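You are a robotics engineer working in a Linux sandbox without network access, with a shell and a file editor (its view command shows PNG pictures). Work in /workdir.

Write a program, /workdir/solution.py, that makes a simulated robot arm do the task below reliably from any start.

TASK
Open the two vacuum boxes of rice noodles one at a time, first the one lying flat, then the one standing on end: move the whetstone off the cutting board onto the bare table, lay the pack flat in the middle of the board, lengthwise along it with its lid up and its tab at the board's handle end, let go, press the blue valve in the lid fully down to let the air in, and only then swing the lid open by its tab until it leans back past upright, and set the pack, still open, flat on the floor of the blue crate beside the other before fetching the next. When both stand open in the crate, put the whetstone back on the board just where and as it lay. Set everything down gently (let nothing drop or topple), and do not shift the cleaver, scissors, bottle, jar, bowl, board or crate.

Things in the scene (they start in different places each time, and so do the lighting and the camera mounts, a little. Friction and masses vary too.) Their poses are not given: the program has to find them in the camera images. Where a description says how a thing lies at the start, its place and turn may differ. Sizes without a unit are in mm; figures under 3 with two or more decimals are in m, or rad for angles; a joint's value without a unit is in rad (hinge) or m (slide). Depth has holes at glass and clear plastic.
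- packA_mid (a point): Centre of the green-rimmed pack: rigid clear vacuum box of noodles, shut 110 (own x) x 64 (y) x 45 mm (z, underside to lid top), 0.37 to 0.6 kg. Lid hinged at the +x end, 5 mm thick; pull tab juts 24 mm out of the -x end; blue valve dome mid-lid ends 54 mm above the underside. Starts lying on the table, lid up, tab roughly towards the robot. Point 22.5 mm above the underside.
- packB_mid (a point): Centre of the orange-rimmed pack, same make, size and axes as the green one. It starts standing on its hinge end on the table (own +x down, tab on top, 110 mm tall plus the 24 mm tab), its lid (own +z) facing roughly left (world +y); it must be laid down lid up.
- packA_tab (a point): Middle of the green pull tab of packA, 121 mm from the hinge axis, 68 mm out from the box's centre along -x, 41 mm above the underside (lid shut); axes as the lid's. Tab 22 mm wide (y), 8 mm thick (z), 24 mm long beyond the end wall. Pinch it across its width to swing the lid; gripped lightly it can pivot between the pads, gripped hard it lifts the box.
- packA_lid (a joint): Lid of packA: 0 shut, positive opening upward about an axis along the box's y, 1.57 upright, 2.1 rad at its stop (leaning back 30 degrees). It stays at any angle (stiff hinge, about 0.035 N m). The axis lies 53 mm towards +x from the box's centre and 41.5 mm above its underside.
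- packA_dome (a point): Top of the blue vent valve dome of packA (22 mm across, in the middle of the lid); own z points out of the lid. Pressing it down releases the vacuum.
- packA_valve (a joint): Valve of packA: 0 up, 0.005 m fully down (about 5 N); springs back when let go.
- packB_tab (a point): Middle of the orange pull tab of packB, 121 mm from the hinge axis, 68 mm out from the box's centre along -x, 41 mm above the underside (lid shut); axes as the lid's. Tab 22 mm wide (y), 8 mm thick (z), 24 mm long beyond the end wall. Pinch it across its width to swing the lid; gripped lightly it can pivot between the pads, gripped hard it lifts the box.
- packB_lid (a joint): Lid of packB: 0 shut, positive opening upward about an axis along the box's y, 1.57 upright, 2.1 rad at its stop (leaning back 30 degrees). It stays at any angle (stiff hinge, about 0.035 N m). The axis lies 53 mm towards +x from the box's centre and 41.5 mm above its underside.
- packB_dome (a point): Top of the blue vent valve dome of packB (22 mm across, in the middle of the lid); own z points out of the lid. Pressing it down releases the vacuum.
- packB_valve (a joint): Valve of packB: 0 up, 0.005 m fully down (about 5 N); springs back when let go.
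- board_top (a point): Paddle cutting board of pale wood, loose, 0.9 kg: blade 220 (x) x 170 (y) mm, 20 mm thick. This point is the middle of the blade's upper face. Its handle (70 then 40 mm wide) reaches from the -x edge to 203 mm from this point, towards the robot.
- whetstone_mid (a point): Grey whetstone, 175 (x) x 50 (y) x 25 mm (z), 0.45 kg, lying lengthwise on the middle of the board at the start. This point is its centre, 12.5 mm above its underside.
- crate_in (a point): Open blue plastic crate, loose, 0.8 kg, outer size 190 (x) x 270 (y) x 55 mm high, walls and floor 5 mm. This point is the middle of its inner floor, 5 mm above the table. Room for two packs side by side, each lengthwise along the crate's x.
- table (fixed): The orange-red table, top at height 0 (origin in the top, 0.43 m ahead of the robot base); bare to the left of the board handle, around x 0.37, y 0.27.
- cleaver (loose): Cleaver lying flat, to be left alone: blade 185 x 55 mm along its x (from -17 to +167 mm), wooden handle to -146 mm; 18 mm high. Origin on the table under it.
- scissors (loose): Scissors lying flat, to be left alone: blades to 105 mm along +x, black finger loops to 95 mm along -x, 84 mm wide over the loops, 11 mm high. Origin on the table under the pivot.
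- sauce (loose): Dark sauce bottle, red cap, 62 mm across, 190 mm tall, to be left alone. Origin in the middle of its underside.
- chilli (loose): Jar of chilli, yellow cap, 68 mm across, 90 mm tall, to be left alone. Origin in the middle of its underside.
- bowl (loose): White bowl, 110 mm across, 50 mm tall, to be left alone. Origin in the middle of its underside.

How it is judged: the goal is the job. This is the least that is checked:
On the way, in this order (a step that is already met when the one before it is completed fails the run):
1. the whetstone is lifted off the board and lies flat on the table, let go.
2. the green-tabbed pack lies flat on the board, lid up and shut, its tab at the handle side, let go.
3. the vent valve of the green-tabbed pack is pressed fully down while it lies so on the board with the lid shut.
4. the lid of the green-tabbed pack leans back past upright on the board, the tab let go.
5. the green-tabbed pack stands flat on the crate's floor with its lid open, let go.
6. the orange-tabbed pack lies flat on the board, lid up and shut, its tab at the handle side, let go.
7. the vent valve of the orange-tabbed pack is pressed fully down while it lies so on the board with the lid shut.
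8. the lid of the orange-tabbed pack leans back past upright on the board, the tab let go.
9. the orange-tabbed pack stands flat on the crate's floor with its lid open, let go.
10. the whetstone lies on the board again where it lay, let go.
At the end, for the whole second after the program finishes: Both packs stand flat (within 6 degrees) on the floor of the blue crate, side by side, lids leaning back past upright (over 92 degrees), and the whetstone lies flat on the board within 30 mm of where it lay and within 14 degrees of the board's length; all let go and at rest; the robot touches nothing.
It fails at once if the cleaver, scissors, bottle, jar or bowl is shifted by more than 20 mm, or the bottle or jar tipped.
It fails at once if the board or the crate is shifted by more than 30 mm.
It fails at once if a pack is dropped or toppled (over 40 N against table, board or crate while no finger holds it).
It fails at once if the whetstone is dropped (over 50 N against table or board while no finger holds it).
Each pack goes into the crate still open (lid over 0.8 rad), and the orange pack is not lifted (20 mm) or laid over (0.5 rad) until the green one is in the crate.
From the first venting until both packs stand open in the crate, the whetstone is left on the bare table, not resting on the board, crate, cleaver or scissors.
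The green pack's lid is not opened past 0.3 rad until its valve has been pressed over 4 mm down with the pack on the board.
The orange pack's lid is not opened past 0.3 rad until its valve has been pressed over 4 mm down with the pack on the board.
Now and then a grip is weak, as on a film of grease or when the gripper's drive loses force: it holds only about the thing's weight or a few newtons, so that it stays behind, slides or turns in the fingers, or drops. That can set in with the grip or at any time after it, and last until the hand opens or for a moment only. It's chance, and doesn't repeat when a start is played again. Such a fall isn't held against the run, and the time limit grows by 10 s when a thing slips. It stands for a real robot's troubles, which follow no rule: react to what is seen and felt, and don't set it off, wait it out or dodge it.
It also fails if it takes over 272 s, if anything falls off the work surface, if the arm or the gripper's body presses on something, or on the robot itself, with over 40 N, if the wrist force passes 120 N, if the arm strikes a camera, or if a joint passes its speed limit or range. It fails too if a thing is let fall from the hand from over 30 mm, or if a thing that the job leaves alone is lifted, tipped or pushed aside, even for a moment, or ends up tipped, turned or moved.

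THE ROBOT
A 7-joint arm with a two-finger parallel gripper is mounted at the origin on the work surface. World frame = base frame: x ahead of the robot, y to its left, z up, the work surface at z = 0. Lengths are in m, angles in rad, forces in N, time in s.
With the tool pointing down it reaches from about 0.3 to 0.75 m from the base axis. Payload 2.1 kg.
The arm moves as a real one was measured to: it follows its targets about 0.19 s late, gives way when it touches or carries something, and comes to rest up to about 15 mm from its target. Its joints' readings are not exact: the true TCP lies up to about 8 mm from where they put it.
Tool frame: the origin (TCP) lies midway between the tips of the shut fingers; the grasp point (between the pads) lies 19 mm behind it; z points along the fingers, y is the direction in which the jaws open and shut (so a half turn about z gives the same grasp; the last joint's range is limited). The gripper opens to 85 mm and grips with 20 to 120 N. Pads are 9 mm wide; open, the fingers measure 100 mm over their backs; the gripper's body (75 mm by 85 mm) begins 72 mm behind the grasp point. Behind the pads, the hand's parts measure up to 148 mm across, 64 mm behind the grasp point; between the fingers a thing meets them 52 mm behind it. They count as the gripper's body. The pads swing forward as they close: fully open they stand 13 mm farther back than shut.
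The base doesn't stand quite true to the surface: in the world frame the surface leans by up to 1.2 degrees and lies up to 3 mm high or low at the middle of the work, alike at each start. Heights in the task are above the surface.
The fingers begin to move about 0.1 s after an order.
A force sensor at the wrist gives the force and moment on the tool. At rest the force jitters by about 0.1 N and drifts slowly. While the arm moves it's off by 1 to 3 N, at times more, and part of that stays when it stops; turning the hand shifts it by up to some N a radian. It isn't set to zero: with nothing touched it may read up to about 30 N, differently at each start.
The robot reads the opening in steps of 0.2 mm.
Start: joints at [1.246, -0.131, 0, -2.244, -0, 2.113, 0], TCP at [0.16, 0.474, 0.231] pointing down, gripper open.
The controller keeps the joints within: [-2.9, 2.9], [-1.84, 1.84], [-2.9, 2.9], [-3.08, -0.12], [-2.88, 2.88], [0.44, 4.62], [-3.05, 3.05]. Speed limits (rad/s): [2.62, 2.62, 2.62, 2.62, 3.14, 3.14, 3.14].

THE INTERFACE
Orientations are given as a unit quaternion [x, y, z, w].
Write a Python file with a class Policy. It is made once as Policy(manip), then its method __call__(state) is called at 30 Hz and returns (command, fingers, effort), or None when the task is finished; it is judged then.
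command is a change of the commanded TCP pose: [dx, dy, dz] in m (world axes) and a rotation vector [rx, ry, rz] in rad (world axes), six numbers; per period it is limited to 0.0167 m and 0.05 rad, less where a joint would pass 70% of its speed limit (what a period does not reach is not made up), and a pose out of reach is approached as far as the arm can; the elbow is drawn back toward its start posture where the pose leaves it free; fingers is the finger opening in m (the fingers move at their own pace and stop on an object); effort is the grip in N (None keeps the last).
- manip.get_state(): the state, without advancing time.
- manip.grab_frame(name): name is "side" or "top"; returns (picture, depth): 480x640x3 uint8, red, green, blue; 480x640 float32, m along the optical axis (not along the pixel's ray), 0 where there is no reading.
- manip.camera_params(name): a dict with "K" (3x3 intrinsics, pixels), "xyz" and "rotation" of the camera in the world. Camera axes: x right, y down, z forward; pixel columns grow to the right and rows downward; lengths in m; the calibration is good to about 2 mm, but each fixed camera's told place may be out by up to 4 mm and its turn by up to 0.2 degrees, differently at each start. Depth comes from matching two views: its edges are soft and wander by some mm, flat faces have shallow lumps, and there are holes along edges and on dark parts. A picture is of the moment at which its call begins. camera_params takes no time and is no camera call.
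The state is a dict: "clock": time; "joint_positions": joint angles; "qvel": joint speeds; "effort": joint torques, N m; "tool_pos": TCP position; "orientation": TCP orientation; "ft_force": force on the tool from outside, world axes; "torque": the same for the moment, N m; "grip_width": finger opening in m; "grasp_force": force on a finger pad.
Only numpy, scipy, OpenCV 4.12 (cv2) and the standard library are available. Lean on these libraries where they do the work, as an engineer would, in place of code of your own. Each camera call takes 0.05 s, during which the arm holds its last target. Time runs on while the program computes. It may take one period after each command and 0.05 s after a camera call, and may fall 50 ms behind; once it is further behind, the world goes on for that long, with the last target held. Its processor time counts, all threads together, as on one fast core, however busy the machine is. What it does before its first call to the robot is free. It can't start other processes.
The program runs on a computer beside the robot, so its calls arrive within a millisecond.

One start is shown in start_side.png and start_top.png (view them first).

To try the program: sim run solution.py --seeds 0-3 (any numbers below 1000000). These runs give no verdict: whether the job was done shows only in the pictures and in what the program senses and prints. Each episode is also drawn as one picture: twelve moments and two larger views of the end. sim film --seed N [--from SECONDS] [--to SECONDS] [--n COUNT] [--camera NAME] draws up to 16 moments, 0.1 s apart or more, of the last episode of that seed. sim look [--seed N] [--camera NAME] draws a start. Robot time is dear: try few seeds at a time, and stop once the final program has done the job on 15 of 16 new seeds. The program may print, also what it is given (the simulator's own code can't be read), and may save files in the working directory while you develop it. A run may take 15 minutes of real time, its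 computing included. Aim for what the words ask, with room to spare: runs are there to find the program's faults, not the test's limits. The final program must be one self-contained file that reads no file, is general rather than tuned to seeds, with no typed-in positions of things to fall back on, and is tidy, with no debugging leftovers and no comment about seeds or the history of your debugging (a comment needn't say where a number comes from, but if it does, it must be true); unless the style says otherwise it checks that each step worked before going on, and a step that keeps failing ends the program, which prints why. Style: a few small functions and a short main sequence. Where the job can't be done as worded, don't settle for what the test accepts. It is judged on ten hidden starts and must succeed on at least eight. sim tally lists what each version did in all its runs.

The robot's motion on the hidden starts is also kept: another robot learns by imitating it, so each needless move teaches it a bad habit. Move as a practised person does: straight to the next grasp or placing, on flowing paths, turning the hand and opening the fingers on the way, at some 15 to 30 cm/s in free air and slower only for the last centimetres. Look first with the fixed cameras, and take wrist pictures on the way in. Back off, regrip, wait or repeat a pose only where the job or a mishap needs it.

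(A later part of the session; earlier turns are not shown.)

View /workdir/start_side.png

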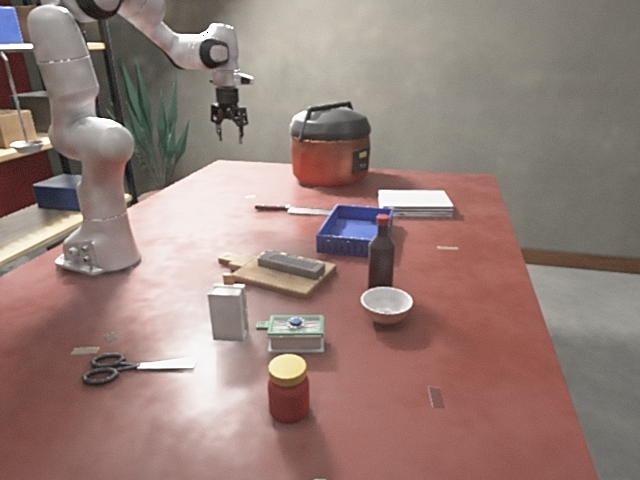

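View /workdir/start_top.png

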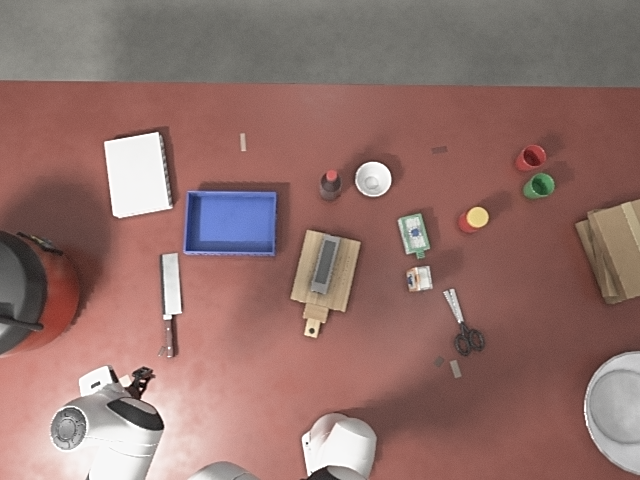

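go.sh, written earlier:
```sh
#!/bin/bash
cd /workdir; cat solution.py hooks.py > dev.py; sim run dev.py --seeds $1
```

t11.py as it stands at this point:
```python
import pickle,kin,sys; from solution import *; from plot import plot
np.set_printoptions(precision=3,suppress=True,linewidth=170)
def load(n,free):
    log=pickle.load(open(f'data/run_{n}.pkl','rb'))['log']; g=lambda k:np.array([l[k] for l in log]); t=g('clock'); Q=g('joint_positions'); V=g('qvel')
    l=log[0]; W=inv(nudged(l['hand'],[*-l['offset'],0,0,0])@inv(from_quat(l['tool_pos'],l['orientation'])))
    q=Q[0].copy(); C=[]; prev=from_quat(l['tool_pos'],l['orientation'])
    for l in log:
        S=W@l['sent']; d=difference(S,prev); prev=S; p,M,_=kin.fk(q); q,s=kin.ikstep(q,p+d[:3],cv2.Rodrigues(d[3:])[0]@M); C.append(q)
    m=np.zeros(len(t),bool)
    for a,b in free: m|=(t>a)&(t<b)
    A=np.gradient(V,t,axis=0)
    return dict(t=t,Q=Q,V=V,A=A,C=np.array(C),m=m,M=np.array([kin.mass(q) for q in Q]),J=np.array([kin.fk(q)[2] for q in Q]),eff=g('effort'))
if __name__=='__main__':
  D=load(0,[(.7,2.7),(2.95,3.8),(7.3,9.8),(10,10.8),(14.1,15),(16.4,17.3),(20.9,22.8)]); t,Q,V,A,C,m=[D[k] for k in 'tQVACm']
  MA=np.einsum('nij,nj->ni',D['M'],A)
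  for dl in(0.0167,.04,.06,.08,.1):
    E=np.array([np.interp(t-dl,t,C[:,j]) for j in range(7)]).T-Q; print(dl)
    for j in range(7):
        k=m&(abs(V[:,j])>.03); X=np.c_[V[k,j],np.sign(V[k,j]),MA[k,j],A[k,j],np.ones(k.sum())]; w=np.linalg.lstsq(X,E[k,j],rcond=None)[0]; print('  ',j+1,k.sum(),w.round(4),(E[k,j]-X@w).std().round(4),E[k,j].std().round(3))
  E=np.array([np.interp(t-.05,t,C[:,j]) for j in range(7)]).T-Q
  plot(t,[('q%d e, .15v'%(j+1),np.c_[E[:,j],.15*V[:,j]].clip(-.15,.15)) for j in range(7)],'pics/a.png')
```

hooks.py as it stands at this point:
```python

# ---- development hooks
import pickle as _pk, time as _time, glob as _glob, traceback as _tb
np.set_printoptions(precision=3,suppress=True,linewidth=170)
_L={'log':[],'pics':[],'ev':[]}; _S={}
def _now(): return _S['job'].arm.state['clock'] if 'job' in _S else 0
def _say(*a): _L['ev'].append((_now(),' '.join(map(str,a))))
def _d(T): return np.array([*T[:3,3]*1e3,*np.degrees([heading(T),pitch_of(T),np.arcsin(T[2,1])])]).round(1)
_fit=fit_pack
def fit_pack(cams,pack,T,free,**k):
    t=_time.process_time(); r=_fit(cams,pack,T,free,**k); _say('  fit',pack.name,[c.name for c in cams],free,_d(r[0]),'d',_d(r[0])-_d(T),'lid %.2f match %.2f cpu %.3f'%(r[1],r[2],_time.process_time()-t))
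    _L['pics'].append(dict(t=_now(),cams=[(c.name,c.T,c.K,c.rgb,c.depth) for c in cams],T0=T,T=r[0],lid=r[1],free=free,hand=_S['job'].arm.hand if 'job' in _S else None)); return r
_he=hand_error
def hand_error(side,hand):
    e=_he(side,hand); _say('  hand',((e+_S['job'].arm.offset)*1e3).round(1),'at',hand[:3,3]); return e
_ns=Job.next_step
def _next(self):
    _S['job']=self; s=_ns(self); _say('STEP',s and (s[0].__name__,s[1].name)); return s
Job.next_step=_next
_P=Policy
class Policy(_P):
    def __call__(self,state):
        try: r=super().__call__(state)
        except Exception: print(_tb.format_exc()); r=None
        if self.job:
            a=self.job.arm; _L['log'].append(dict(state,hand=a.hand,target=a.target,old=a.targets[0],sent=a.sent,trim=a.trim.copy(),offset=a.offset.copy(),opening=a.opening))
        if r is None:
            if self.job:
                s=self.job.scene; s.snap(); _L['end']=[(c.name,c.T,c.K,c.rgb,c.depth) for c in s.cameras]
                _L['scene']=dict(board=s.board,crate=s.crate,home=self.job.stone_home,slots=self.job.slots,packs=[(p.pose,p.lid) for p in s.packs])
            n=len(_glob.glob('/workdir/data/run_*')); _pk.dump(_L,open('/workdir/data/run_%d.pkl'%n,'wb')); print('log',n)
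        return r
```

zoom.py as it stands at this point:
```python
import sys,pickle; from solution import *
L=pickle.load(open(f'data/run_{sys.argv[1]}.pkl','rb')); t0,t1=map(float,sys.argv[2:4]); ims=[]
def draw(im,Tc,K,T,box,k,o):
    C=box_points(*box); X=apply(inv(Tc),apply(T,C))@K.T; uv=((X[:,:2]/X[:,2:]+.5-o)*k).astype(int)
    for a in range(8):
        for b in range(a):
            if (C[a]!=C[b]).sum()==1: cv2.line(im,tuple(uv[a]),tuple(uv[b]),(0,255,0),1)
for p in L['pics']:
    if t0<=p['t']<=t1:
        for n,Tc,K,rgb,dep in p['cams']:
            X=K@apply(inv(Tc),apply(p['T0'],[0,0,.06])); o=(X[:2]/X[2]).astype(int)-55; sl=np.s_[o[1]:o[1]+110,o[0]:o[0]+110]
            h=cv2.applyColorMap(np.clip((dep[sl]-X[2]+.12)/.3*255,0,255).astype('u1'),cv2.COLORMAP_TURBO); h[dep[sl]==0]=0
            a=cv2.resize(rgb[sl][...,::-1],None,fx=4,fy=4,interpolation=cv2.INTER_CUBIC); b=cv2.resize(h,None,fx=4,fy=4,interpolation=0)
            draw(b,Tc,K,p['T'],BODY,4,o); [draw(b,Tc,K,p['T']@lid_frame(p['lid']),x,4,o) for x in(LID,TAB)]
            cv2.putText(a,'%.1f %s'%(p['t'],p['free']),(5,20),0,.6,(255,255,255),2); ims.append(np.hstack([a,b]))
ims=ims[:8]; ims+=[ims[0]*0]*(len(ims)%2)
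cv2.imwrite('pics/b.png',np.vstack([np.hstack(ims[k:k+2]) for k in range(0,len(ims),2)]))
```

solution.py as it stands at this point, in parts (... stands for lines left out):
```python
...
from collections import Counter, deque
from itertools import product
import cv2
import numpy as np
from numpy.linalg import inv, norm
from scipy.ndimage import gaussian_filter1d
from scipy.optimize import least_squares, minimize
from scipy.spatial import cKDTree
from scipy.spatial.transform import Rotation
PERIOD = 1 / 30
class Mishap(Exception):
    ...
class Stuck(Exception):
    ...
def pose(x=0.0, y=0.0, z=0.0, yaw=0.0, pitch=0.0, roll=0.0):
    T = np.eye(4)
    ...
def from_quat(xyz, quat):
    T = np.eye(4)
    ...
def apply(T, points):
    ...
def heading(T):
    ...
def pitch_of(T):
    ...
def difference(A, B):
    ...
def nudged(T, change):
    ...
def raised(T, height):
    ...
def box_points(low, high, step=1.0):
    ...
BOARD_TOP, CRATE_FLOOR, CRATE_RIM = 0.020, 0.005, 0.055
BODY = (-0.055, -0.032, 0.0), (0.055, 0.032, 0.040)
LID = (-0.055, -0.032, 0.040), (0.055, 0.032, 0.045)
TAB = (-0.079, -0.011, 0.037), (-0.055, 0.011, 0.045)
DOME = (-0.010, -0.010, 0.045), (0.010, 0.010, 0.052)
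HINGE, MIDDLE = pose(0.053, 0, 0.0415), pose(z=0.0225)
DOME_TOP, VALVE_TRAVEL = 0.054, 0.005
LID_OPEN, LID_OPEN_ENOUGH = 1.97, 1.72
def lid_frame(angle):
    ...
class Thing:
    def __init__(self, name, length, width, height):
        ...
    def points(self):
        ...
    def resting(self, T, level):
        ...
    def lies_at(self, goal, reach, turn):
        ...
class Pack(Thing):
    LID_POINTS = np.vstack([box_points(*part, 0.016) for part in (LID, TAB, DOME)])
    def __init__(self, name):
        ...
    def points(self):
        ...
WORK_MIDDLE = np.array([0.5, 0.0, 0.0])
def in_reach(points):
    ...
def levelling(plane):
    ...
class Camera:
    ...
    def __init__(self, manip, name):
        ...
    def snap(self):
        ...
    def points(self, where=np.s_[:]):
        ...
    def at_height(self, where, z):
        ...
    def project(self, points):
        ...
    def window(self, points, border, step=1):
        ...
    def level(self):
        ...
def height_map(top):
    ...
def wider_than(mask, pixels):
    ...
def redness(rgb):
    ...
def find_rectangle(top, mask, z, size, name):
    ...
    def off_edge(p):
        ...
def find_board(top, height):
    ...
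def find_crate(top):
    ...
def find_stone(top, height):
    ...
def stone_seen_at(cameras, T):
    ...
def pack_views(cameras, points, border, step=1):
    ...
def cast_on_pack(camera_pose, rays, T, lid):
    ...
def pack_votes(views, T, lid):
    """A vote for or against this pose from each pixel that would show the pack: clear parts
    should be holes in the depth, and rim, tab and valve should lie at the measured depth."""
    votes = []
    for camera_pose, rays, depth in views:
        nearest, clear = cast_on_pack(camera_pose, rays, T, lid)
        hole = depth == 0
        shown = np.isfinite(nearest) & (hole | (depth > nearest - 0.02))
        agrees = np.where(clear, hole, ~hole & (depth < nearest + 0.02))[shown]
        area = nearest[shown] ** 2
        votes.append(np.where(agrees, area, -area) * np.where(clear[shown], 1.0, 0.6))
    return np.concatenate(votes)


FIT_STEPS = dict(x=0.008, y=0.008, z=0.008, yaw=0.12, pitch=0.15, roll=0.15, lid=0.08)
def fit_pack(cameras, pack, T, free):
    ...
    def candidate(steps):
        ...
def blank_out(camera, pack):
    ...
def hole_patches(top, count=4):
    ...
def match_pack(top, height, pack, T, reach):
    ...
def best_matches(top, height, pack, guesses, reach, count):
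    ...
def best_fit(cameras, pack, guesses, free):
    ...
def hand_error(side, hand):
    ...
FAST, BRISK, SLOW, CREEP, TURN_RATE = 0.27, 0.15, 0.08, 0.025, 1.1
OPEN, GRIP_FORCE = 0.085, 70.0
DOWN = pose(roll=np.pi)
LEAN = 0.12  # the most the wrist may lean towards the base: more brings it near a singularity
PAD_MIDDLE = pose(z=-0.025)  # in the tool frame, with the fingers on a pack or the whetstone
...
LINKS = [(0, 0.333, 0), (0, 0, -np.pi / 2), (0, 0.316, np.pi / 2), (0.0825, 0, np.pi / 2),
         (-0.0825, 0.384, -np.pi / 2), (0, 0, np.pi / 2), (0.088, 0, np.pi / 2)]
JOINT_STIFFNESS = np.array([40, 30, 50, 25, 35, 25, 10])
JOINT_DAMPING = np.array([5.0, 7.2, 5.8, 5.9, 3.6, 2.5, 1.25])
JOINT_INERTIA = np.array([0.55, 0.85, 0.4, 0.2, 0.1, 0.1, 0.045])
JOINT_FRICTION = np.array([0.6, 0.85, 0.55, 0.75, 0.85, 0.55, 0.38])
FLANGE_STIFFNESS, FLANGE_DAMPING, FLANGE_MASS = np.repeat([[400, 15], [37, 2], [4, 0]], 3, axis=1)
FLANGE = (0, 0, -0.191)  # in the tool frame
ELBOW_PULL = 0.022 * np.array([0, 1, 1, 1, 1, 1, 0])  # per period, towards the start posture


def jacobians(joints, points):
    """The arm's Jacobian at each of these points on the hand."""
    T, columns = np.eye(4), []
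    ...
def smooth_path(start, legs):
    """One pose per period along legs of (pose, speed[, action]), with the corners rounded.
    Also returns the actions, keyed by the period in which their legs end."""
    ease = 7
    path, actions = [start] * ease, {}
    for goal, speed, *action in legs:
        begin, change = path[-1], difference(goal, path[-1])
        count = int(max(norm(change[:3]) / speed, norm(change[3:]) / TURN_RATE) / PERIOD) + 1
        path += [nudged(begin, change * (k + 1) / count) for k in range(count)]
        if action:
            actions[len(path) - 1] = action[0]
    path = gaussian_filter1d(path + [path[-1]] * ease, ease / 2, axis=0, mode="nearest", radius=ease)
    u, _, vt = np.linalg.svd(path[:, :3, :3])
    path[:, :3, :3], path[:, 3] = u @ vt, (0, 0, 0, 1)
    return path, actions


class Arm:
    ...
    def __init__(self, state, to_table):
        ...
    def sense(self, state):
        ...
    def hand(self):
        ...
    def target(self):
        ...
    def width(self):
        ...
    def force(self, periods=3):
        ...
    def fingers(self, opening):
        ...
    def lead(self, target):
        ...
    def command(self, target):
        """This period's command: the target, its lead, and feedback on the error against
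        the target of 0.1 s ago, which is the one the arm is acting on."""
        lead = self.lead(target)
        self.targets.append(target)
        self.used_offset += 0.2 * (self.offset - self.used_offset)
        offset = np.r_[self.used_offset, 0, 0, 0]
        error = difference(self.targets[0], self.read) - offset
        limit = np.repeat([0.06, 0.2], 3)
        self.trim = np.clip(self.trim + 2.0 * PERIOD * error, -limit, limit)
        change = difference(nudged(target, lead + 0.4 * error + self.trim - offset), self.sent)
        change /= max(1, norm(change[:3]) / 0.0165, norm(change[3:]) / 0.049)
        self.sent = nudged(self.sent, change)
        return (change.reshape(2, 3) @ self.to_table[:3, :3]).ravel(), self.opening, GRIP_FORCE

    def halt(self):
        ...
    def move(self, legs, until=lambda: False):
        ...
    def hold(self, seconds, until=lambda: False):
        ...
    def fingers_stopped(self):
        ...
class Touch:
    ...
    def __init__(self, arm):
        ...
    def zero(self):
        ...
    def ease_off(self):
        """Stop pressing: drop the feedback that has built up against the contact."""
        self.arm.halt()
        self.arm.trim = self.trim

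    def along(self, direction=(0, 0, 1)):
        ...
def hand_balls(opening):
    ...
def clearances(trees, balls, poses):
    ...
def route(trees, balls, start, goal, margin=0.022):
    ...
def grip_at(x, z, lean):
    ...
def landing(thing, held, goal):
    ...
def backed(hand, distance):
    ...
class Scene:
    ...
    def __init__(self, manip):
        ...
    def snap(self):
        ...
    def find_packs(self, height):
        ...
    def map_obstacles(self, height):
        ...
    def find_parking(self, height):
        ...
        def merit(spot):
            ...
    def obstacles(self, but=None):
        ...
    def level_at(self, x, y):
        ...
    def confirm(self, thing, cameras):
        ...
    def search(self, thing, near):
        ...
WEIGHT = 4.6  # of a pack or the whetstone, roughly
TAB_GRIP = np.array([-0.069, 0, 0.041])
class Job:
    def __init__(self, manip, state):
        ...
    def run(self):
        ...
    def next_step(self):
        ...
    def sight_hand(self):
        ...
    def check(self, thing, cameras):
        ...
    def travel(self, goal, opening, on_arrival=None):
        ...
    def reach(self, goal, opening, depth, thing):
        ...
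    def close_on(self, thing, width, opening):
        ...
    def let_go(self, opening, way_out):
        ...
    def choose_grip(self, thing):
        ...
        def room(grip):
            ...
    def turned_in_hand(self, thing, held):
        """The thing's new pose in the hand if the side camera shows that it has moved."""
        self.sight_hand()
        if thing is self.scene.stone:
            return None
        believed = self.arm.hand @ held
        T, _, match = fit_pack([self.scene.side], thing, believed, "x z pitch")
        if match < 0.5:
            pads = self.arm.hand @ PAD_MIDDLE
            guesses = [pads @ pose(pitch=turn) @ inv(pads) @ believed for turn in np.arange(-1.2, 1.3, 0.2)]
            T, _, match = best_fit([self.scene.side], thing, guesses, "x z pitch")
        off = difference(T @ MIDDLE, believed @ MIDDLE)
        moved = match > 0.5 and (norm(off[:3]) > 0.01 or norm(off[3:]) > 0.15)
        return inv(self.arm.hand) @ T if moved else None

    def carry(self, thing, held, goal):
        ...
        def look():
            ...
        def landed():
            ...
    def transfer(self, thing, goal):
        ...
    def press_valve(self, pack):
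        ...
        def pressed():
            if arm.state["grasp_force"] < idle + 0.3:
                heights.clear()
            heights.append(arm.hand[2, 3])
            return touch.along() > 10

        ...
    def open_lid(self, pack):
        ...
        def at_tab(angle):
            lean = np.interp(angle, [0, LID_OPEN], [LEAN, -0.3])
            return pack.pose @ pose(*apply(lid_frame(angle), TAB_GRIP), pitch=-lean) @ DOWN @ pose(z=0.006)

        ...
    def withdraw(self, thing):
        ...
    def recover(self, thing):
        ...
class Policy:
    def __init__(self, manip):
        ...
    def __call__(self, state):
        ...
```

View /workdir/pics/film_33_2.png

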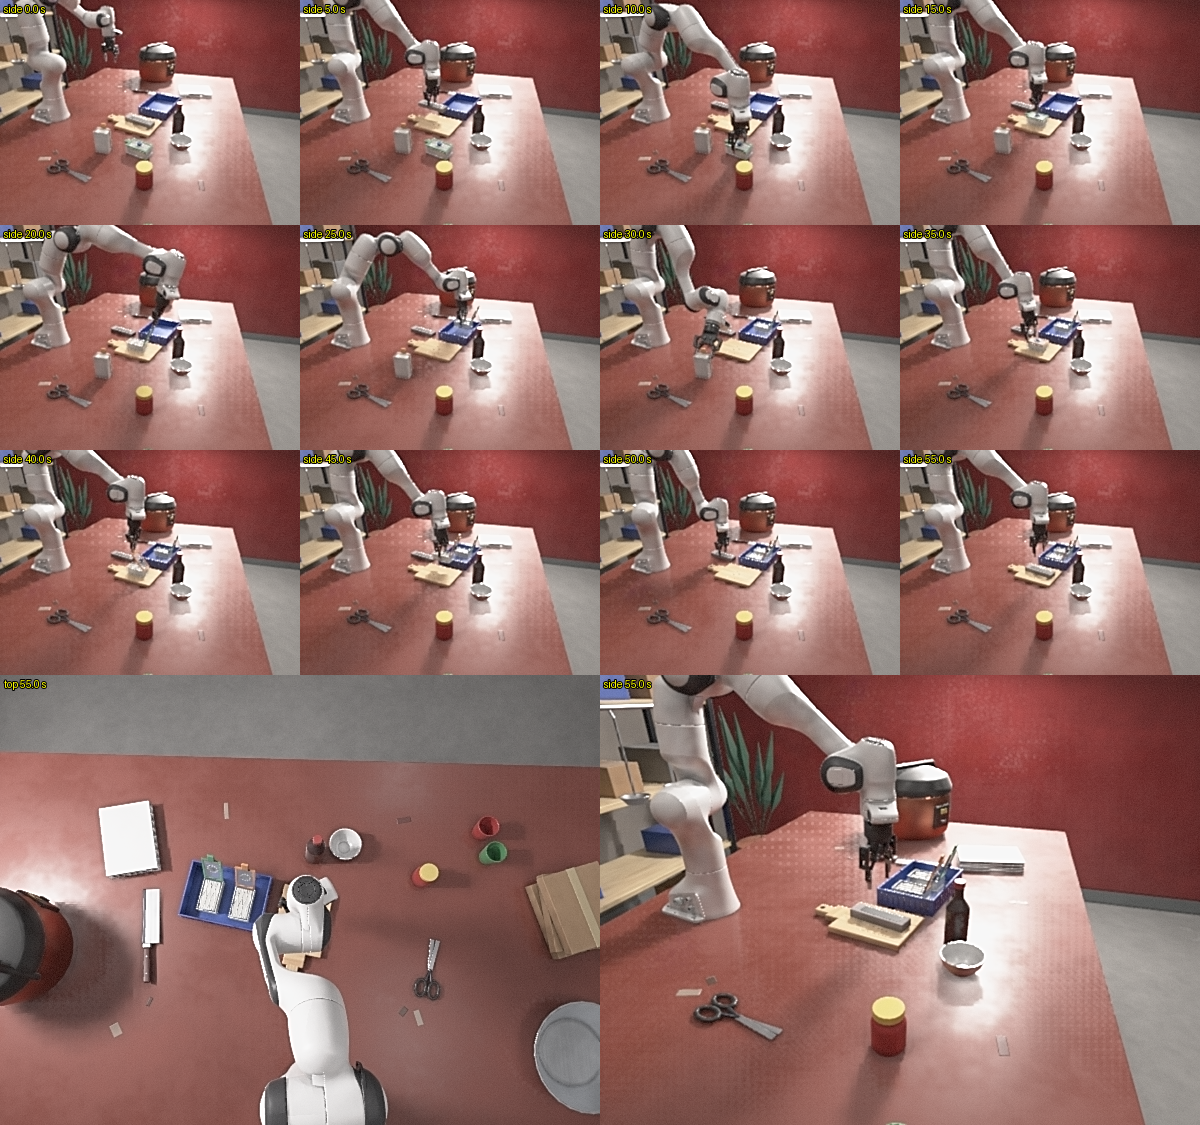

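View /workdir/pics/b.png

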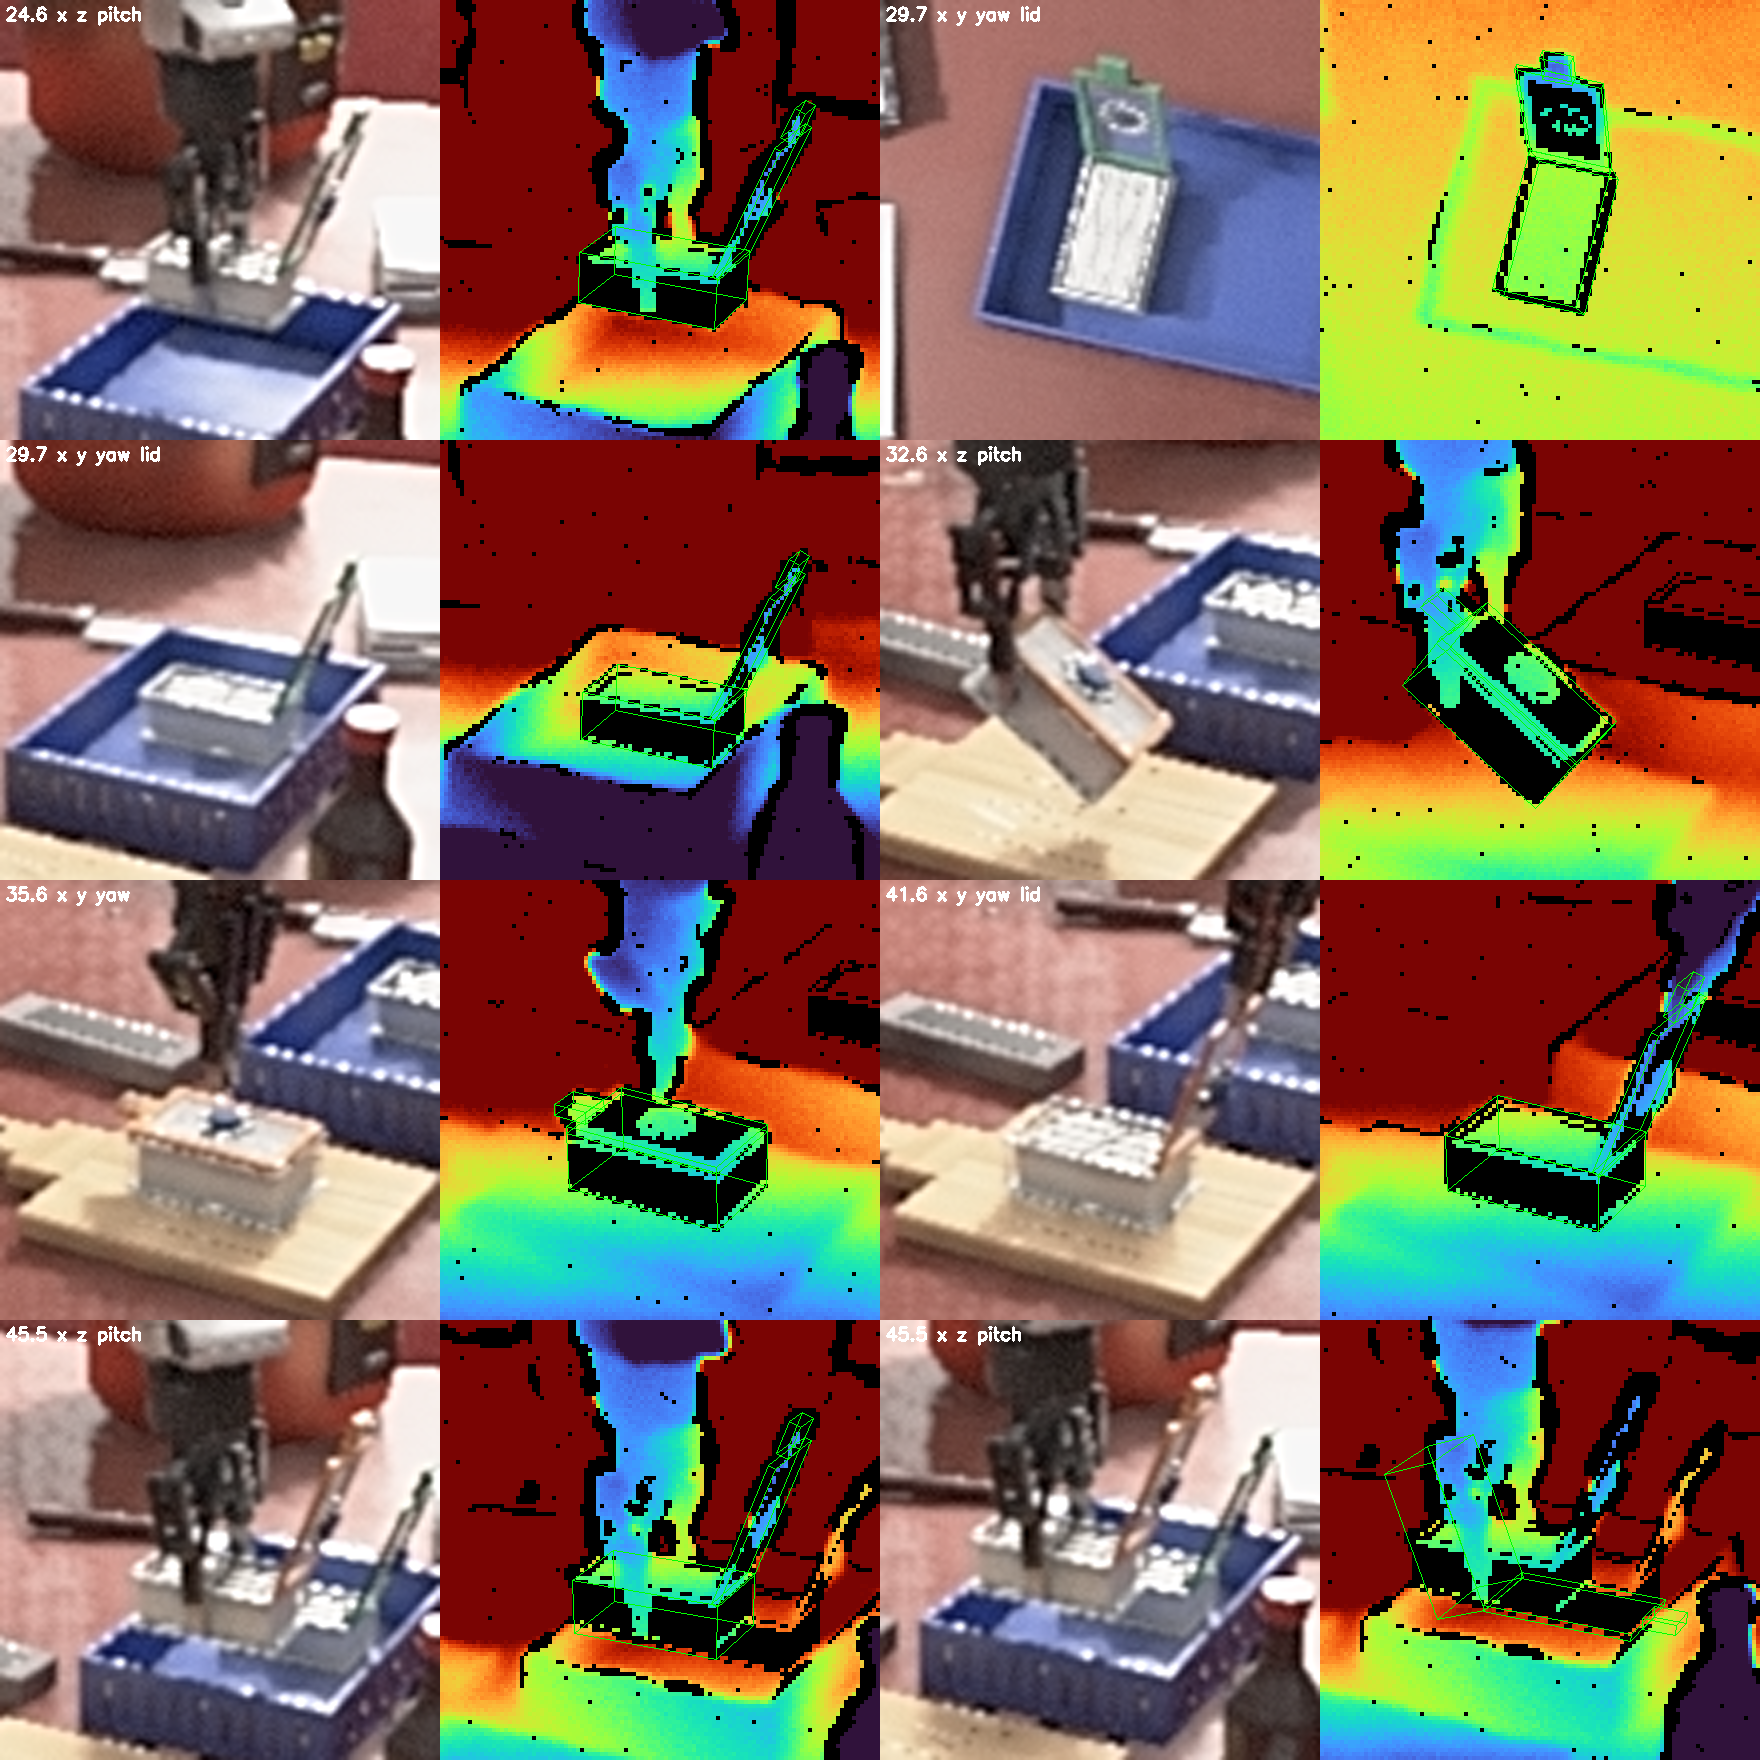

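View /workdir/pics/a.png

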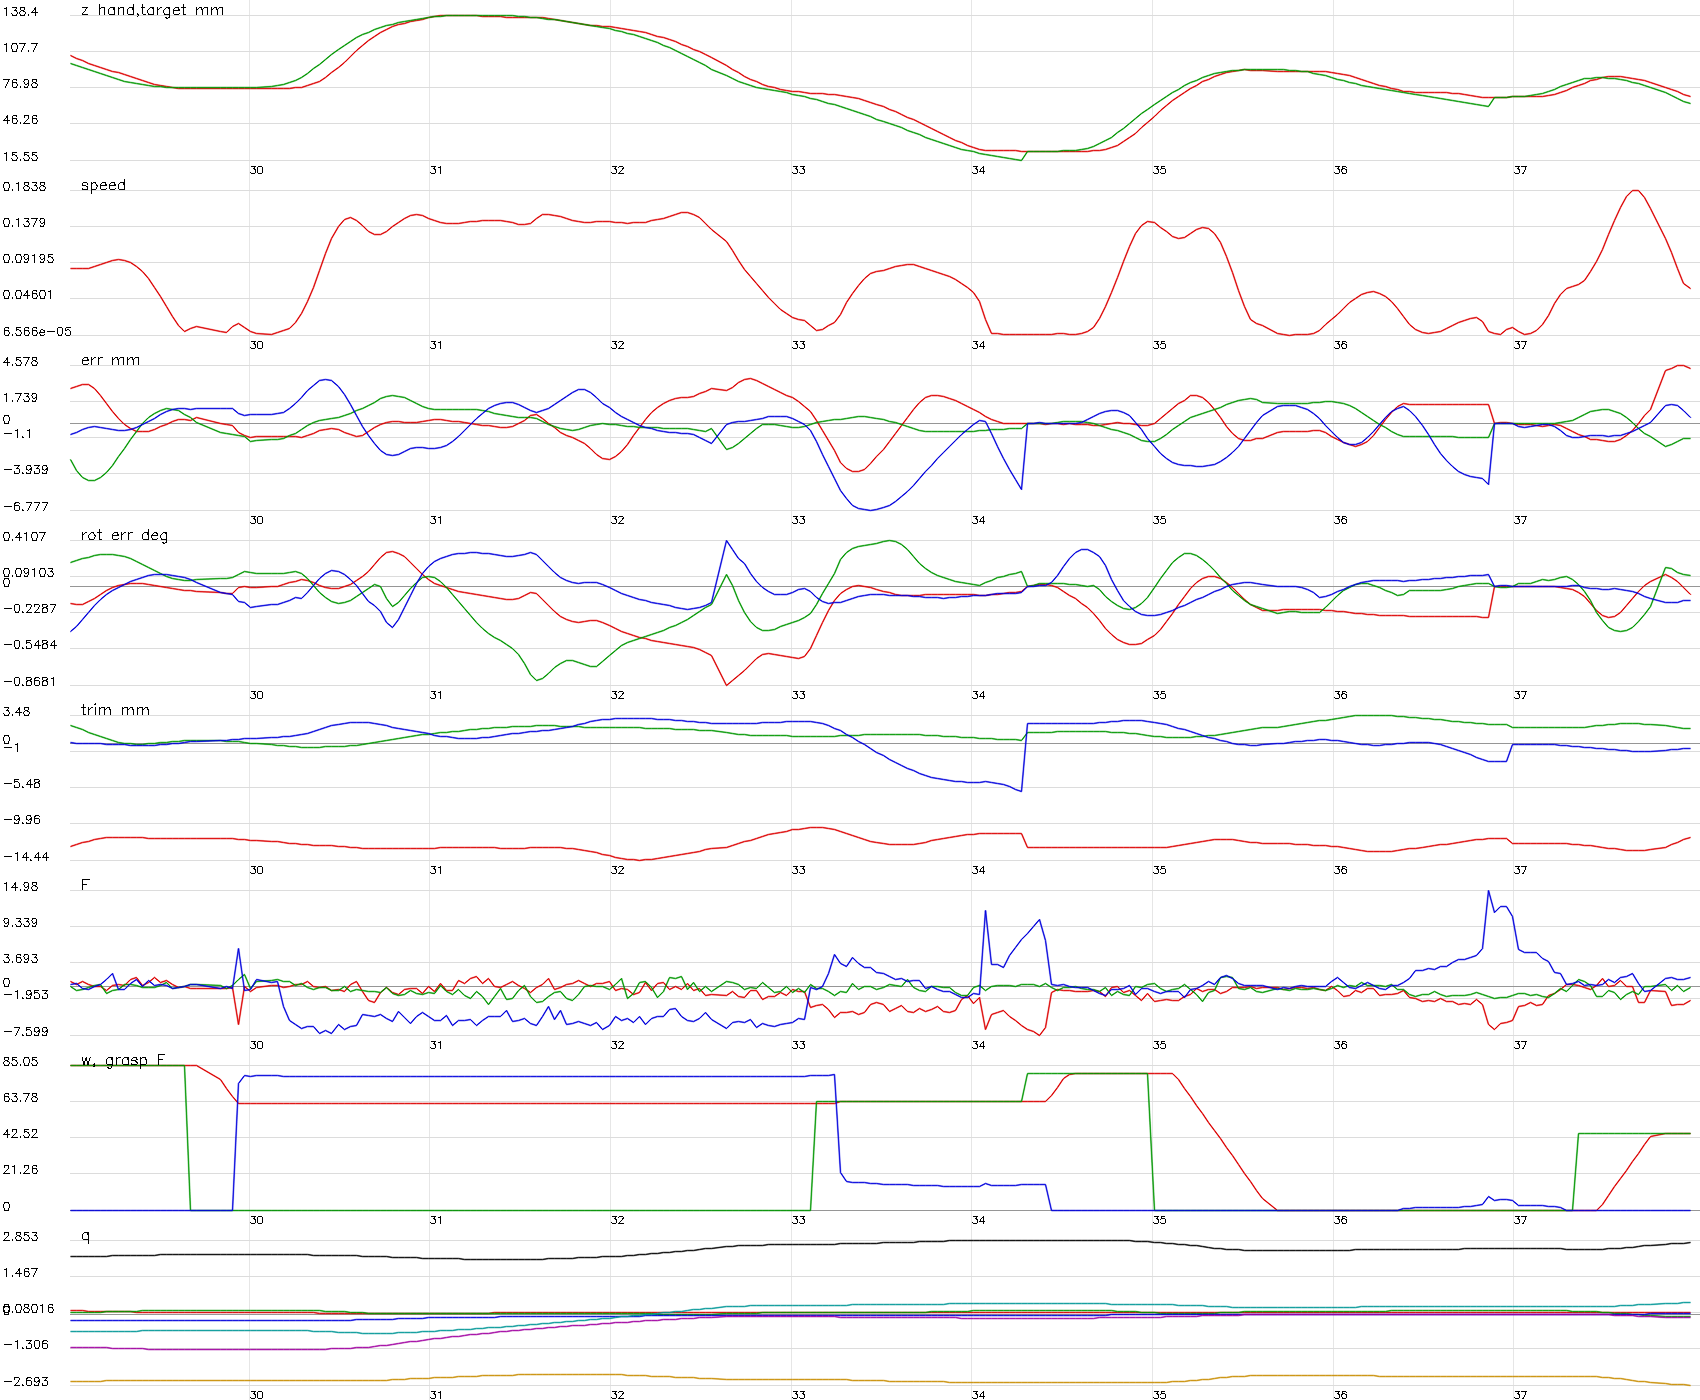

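```bash
cd /workdir; python3 - <<'E'
s=open('solution.py').read()
s=s.replace('''        count = int(max(norm(change[:3]) / speed, norm(change[3:]) / TURN_RATE) / PERIOD) + 1
''','''        wrist = norm(apply(goal, WRIST) - apply(begin, WRIST))
        seconds = max(norm(change[:3]) / speed, norm(change[3:]) / TURN_RATE, wrist / FAST)
        count = int(seconds / PERIOD) + 1
''').replace("FLANGE = (0, 0, -0.191)  # in the tool frame","FLANGE, WRIST = (0, 0, -0.191), (0, 0, -0.298)  # in the tool frame")
s=s.replace("np.repeat([0.06, 0.2], 3)","np.repeat([0.08, 0.25], 3)").replace("[LEAN, -0.3]","[LEAN, -0.15]")
s=s.replace('''        votes.append(np.where(agrees, area, -area) * np.where(clear[shown], 1.0, 0.6))
''','''        weight = np.where(clear, 1.0, np.where(hole, 0.3, 0.6))[shown]  # edges leave holes too
        votes.append(np.where(agrees, area, -area) * weight)
''')
a=s.index('        believed = self.arm.hand @ held'); b=s.index('        off = difference(T @ MIDDLE')
s=s[:a]+'''        side, believed, pads = [self.scene.side], self.arm.hand @ held, self.arm.hand @ PAD_MIDDLE
        views = pack_views(side, apply(believed, thing.points()), 0.07, step=2)
        guess = max((pads @ pose(pitch=turn) @ inv(pads) @ believed for turn in np.linspace(-1, 1, 11)),
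                    key=lambda T: pack_votes(views, T, thing.lid).sum())
        T, _, match = fit_pack(side, thing, guess, "x z pitch")
'''+s[b:]
s=s.replace('''            heights.append(arm.hand[2, 3])
''','''            heights.append(arm.hand[2, 3])
            arm.load = -5.0 if len(heights) > 1 else 0.0
''').replace("        self.arm.trim = self.trim\n","        self.arm.trim, self.arm.load = self.trim, 0.0\n")
open('solution.py','w').write(s)
E
cat > audit.py <<'E'
import sys,pickle; from solution import *; import solution as S
np.set_printoptions(precision=1,suppress=True,linewidth=170)
ims=[]
for n in sys.argv[1:]:
    L=pickle.load(open(f'data/run_{n}.pkl','rb')); log=L['log']; g=lambda k:np.array([l[k] for l in log]); t=g('clock')
    E=np.array([norm(difference(l['old'],l['hand'])[:3]) for l in log])*1e3; F=g('ft_force')-log[0]['ft_force']; Q=g('joint_positions')
    ms=[float(e.split('match ')[1].split()[0]) for tt,e in L['ev'] if 'match' in e and tt>0]
    steps=[e for _,e in L['ev'] if e.startswith('STEP')]
    lids=[float(p[1]) for p in L['scene']['packs']]
    print(n,'T %.0f steps %d'%(t[-1],len(steps)),'err %.0f@%.1f'%(E.max(),t[E.argmax()]),'F %.0f@%.1f'%(norm(F,axis=1).max(),t[norm(F,axis=1).argmax()]),'qv %.2f'%abs(g('qvel')).max(),'q6 %.2f q4 %.2f'%(Q[:,5].max(),Q[:,3].min()),'match %.2f'%min(ms or [0]),'lids %.2f %.2f'%tuple(lids),'slot',[difference(p[0],s)[:2]*1e3 for p,s in zip(L['scene']['packs'],L['scene']['slots'])],'off',log[-1]['offset']*1e3)
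    a={c[0]:c for p in L['pics'][:4] for c in p['cams']}; e={c[0]:c for c in L['end']}
    row=[]
    for nm,sl in(('top',np.s_[130:380,140:520]),('side',np.s_[170:420,80:460])):
        A,B=a[nm][3][sl][...,::-1],e[nm][3][sl][...,::-1]; row+=[B,cv2.convertScaleAbs(cv2.absdiff(cv2.GaussianBlur(A,(3,3),0),cv2.GaussianBlur(B,(3,3),0)),alpha=3)]
    im=np.hstack(row); cv2.putText(im,n,(5,25),0,.8,(255,255,255),2); ims.append(im)
cv2.imwrite('pics/b.png',np.vstack(ims[:8]))
E
./go.sh 12-15; python3 audit.py 4 5 6 7
```

View /workdir/pics/b.png

```text
seed 12: ran (56.87 s, 0.42 s of it while the program computed)
  peaks (forces smoothed over 0.04 s; joint_speed as a share of its limit): {'wrist_N': 15.19, 'joint_speed': 0.42}
  printed:
    log 5
seed 13: ran (55.85 s, 0.43 s of it while the program computed)
  peaks (forces smoothed over 0.04 s; joint_speed as a share of its limit): {'wrist_N': 16.02, 'joint_speed': 0.47}
  printed:
    log 4
seed 14: ran (56.18 s, 0.29 s of it while the program computed)
  peaks (forces smoothed over 0.04 s; joint_speed as a share of its limit): {'wrist_N': 17.43, 'joint_speed': 0.45}
  printed:
    log 6
seed 15: ran (56.37 s, 0.22 s of it while the program computed)
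  peaks (forces smoothed over 0.04 s; joint_speed as a share of its limit): {'wrist_N': 13.87, 'joint_speed': 0.47}
  printed:
    log 7
seed 12 drawn, picture: /workdir/pics/film_37_12.png
seed 13 drawn, picture: /workdir/pics/film_37_13.png
seed 14 drawn, picture: /workdir/pics/film_37_14.png
seed 15 drawn, picture: /workdir/pics/film_37_15.png
4 run
4 T 54 steps 12 err 11@33.3 F 26@50.6 qv 1.29 q6 2.83 q4 -2.69 match 0.58 lids 2.02 1.93 slot [array([ 2.7, -4.2]), array([ 0.4, -2.3])] off [-5.4  3.9 -0.3]
5 T 55 steps 12 err 10@34.4 F 30@6.8 qv 1.10 q6 2.86 q4 -2.77 match 0.52 lids 2.04 1.94 slot [array([ 3.5, -1.9]), array([ 3.5, -0.3])] off [-9.1  2.1 -4.2]
6 T 55 steps 12 err 10@33.7 F 29@50.9 qv 1.18 q6 2.86 q4 -2.69 match 0.51 lids 1.93 1.94 slot [array([ 1. , -4.4]), array([ 1. , -3.2])] off [-6.1  3.6 -3.7]
7 T 55 steps 12 err 9@4.9 F 24@4.2 qv 1.47 q6 2.80 q4 -2.64 match 0.54 lids 1.93 1.92 slot [array([ 2.4, -0.9]), array([ 0.4, -0.8])] off [-3.6  1.9 -4.6]
```

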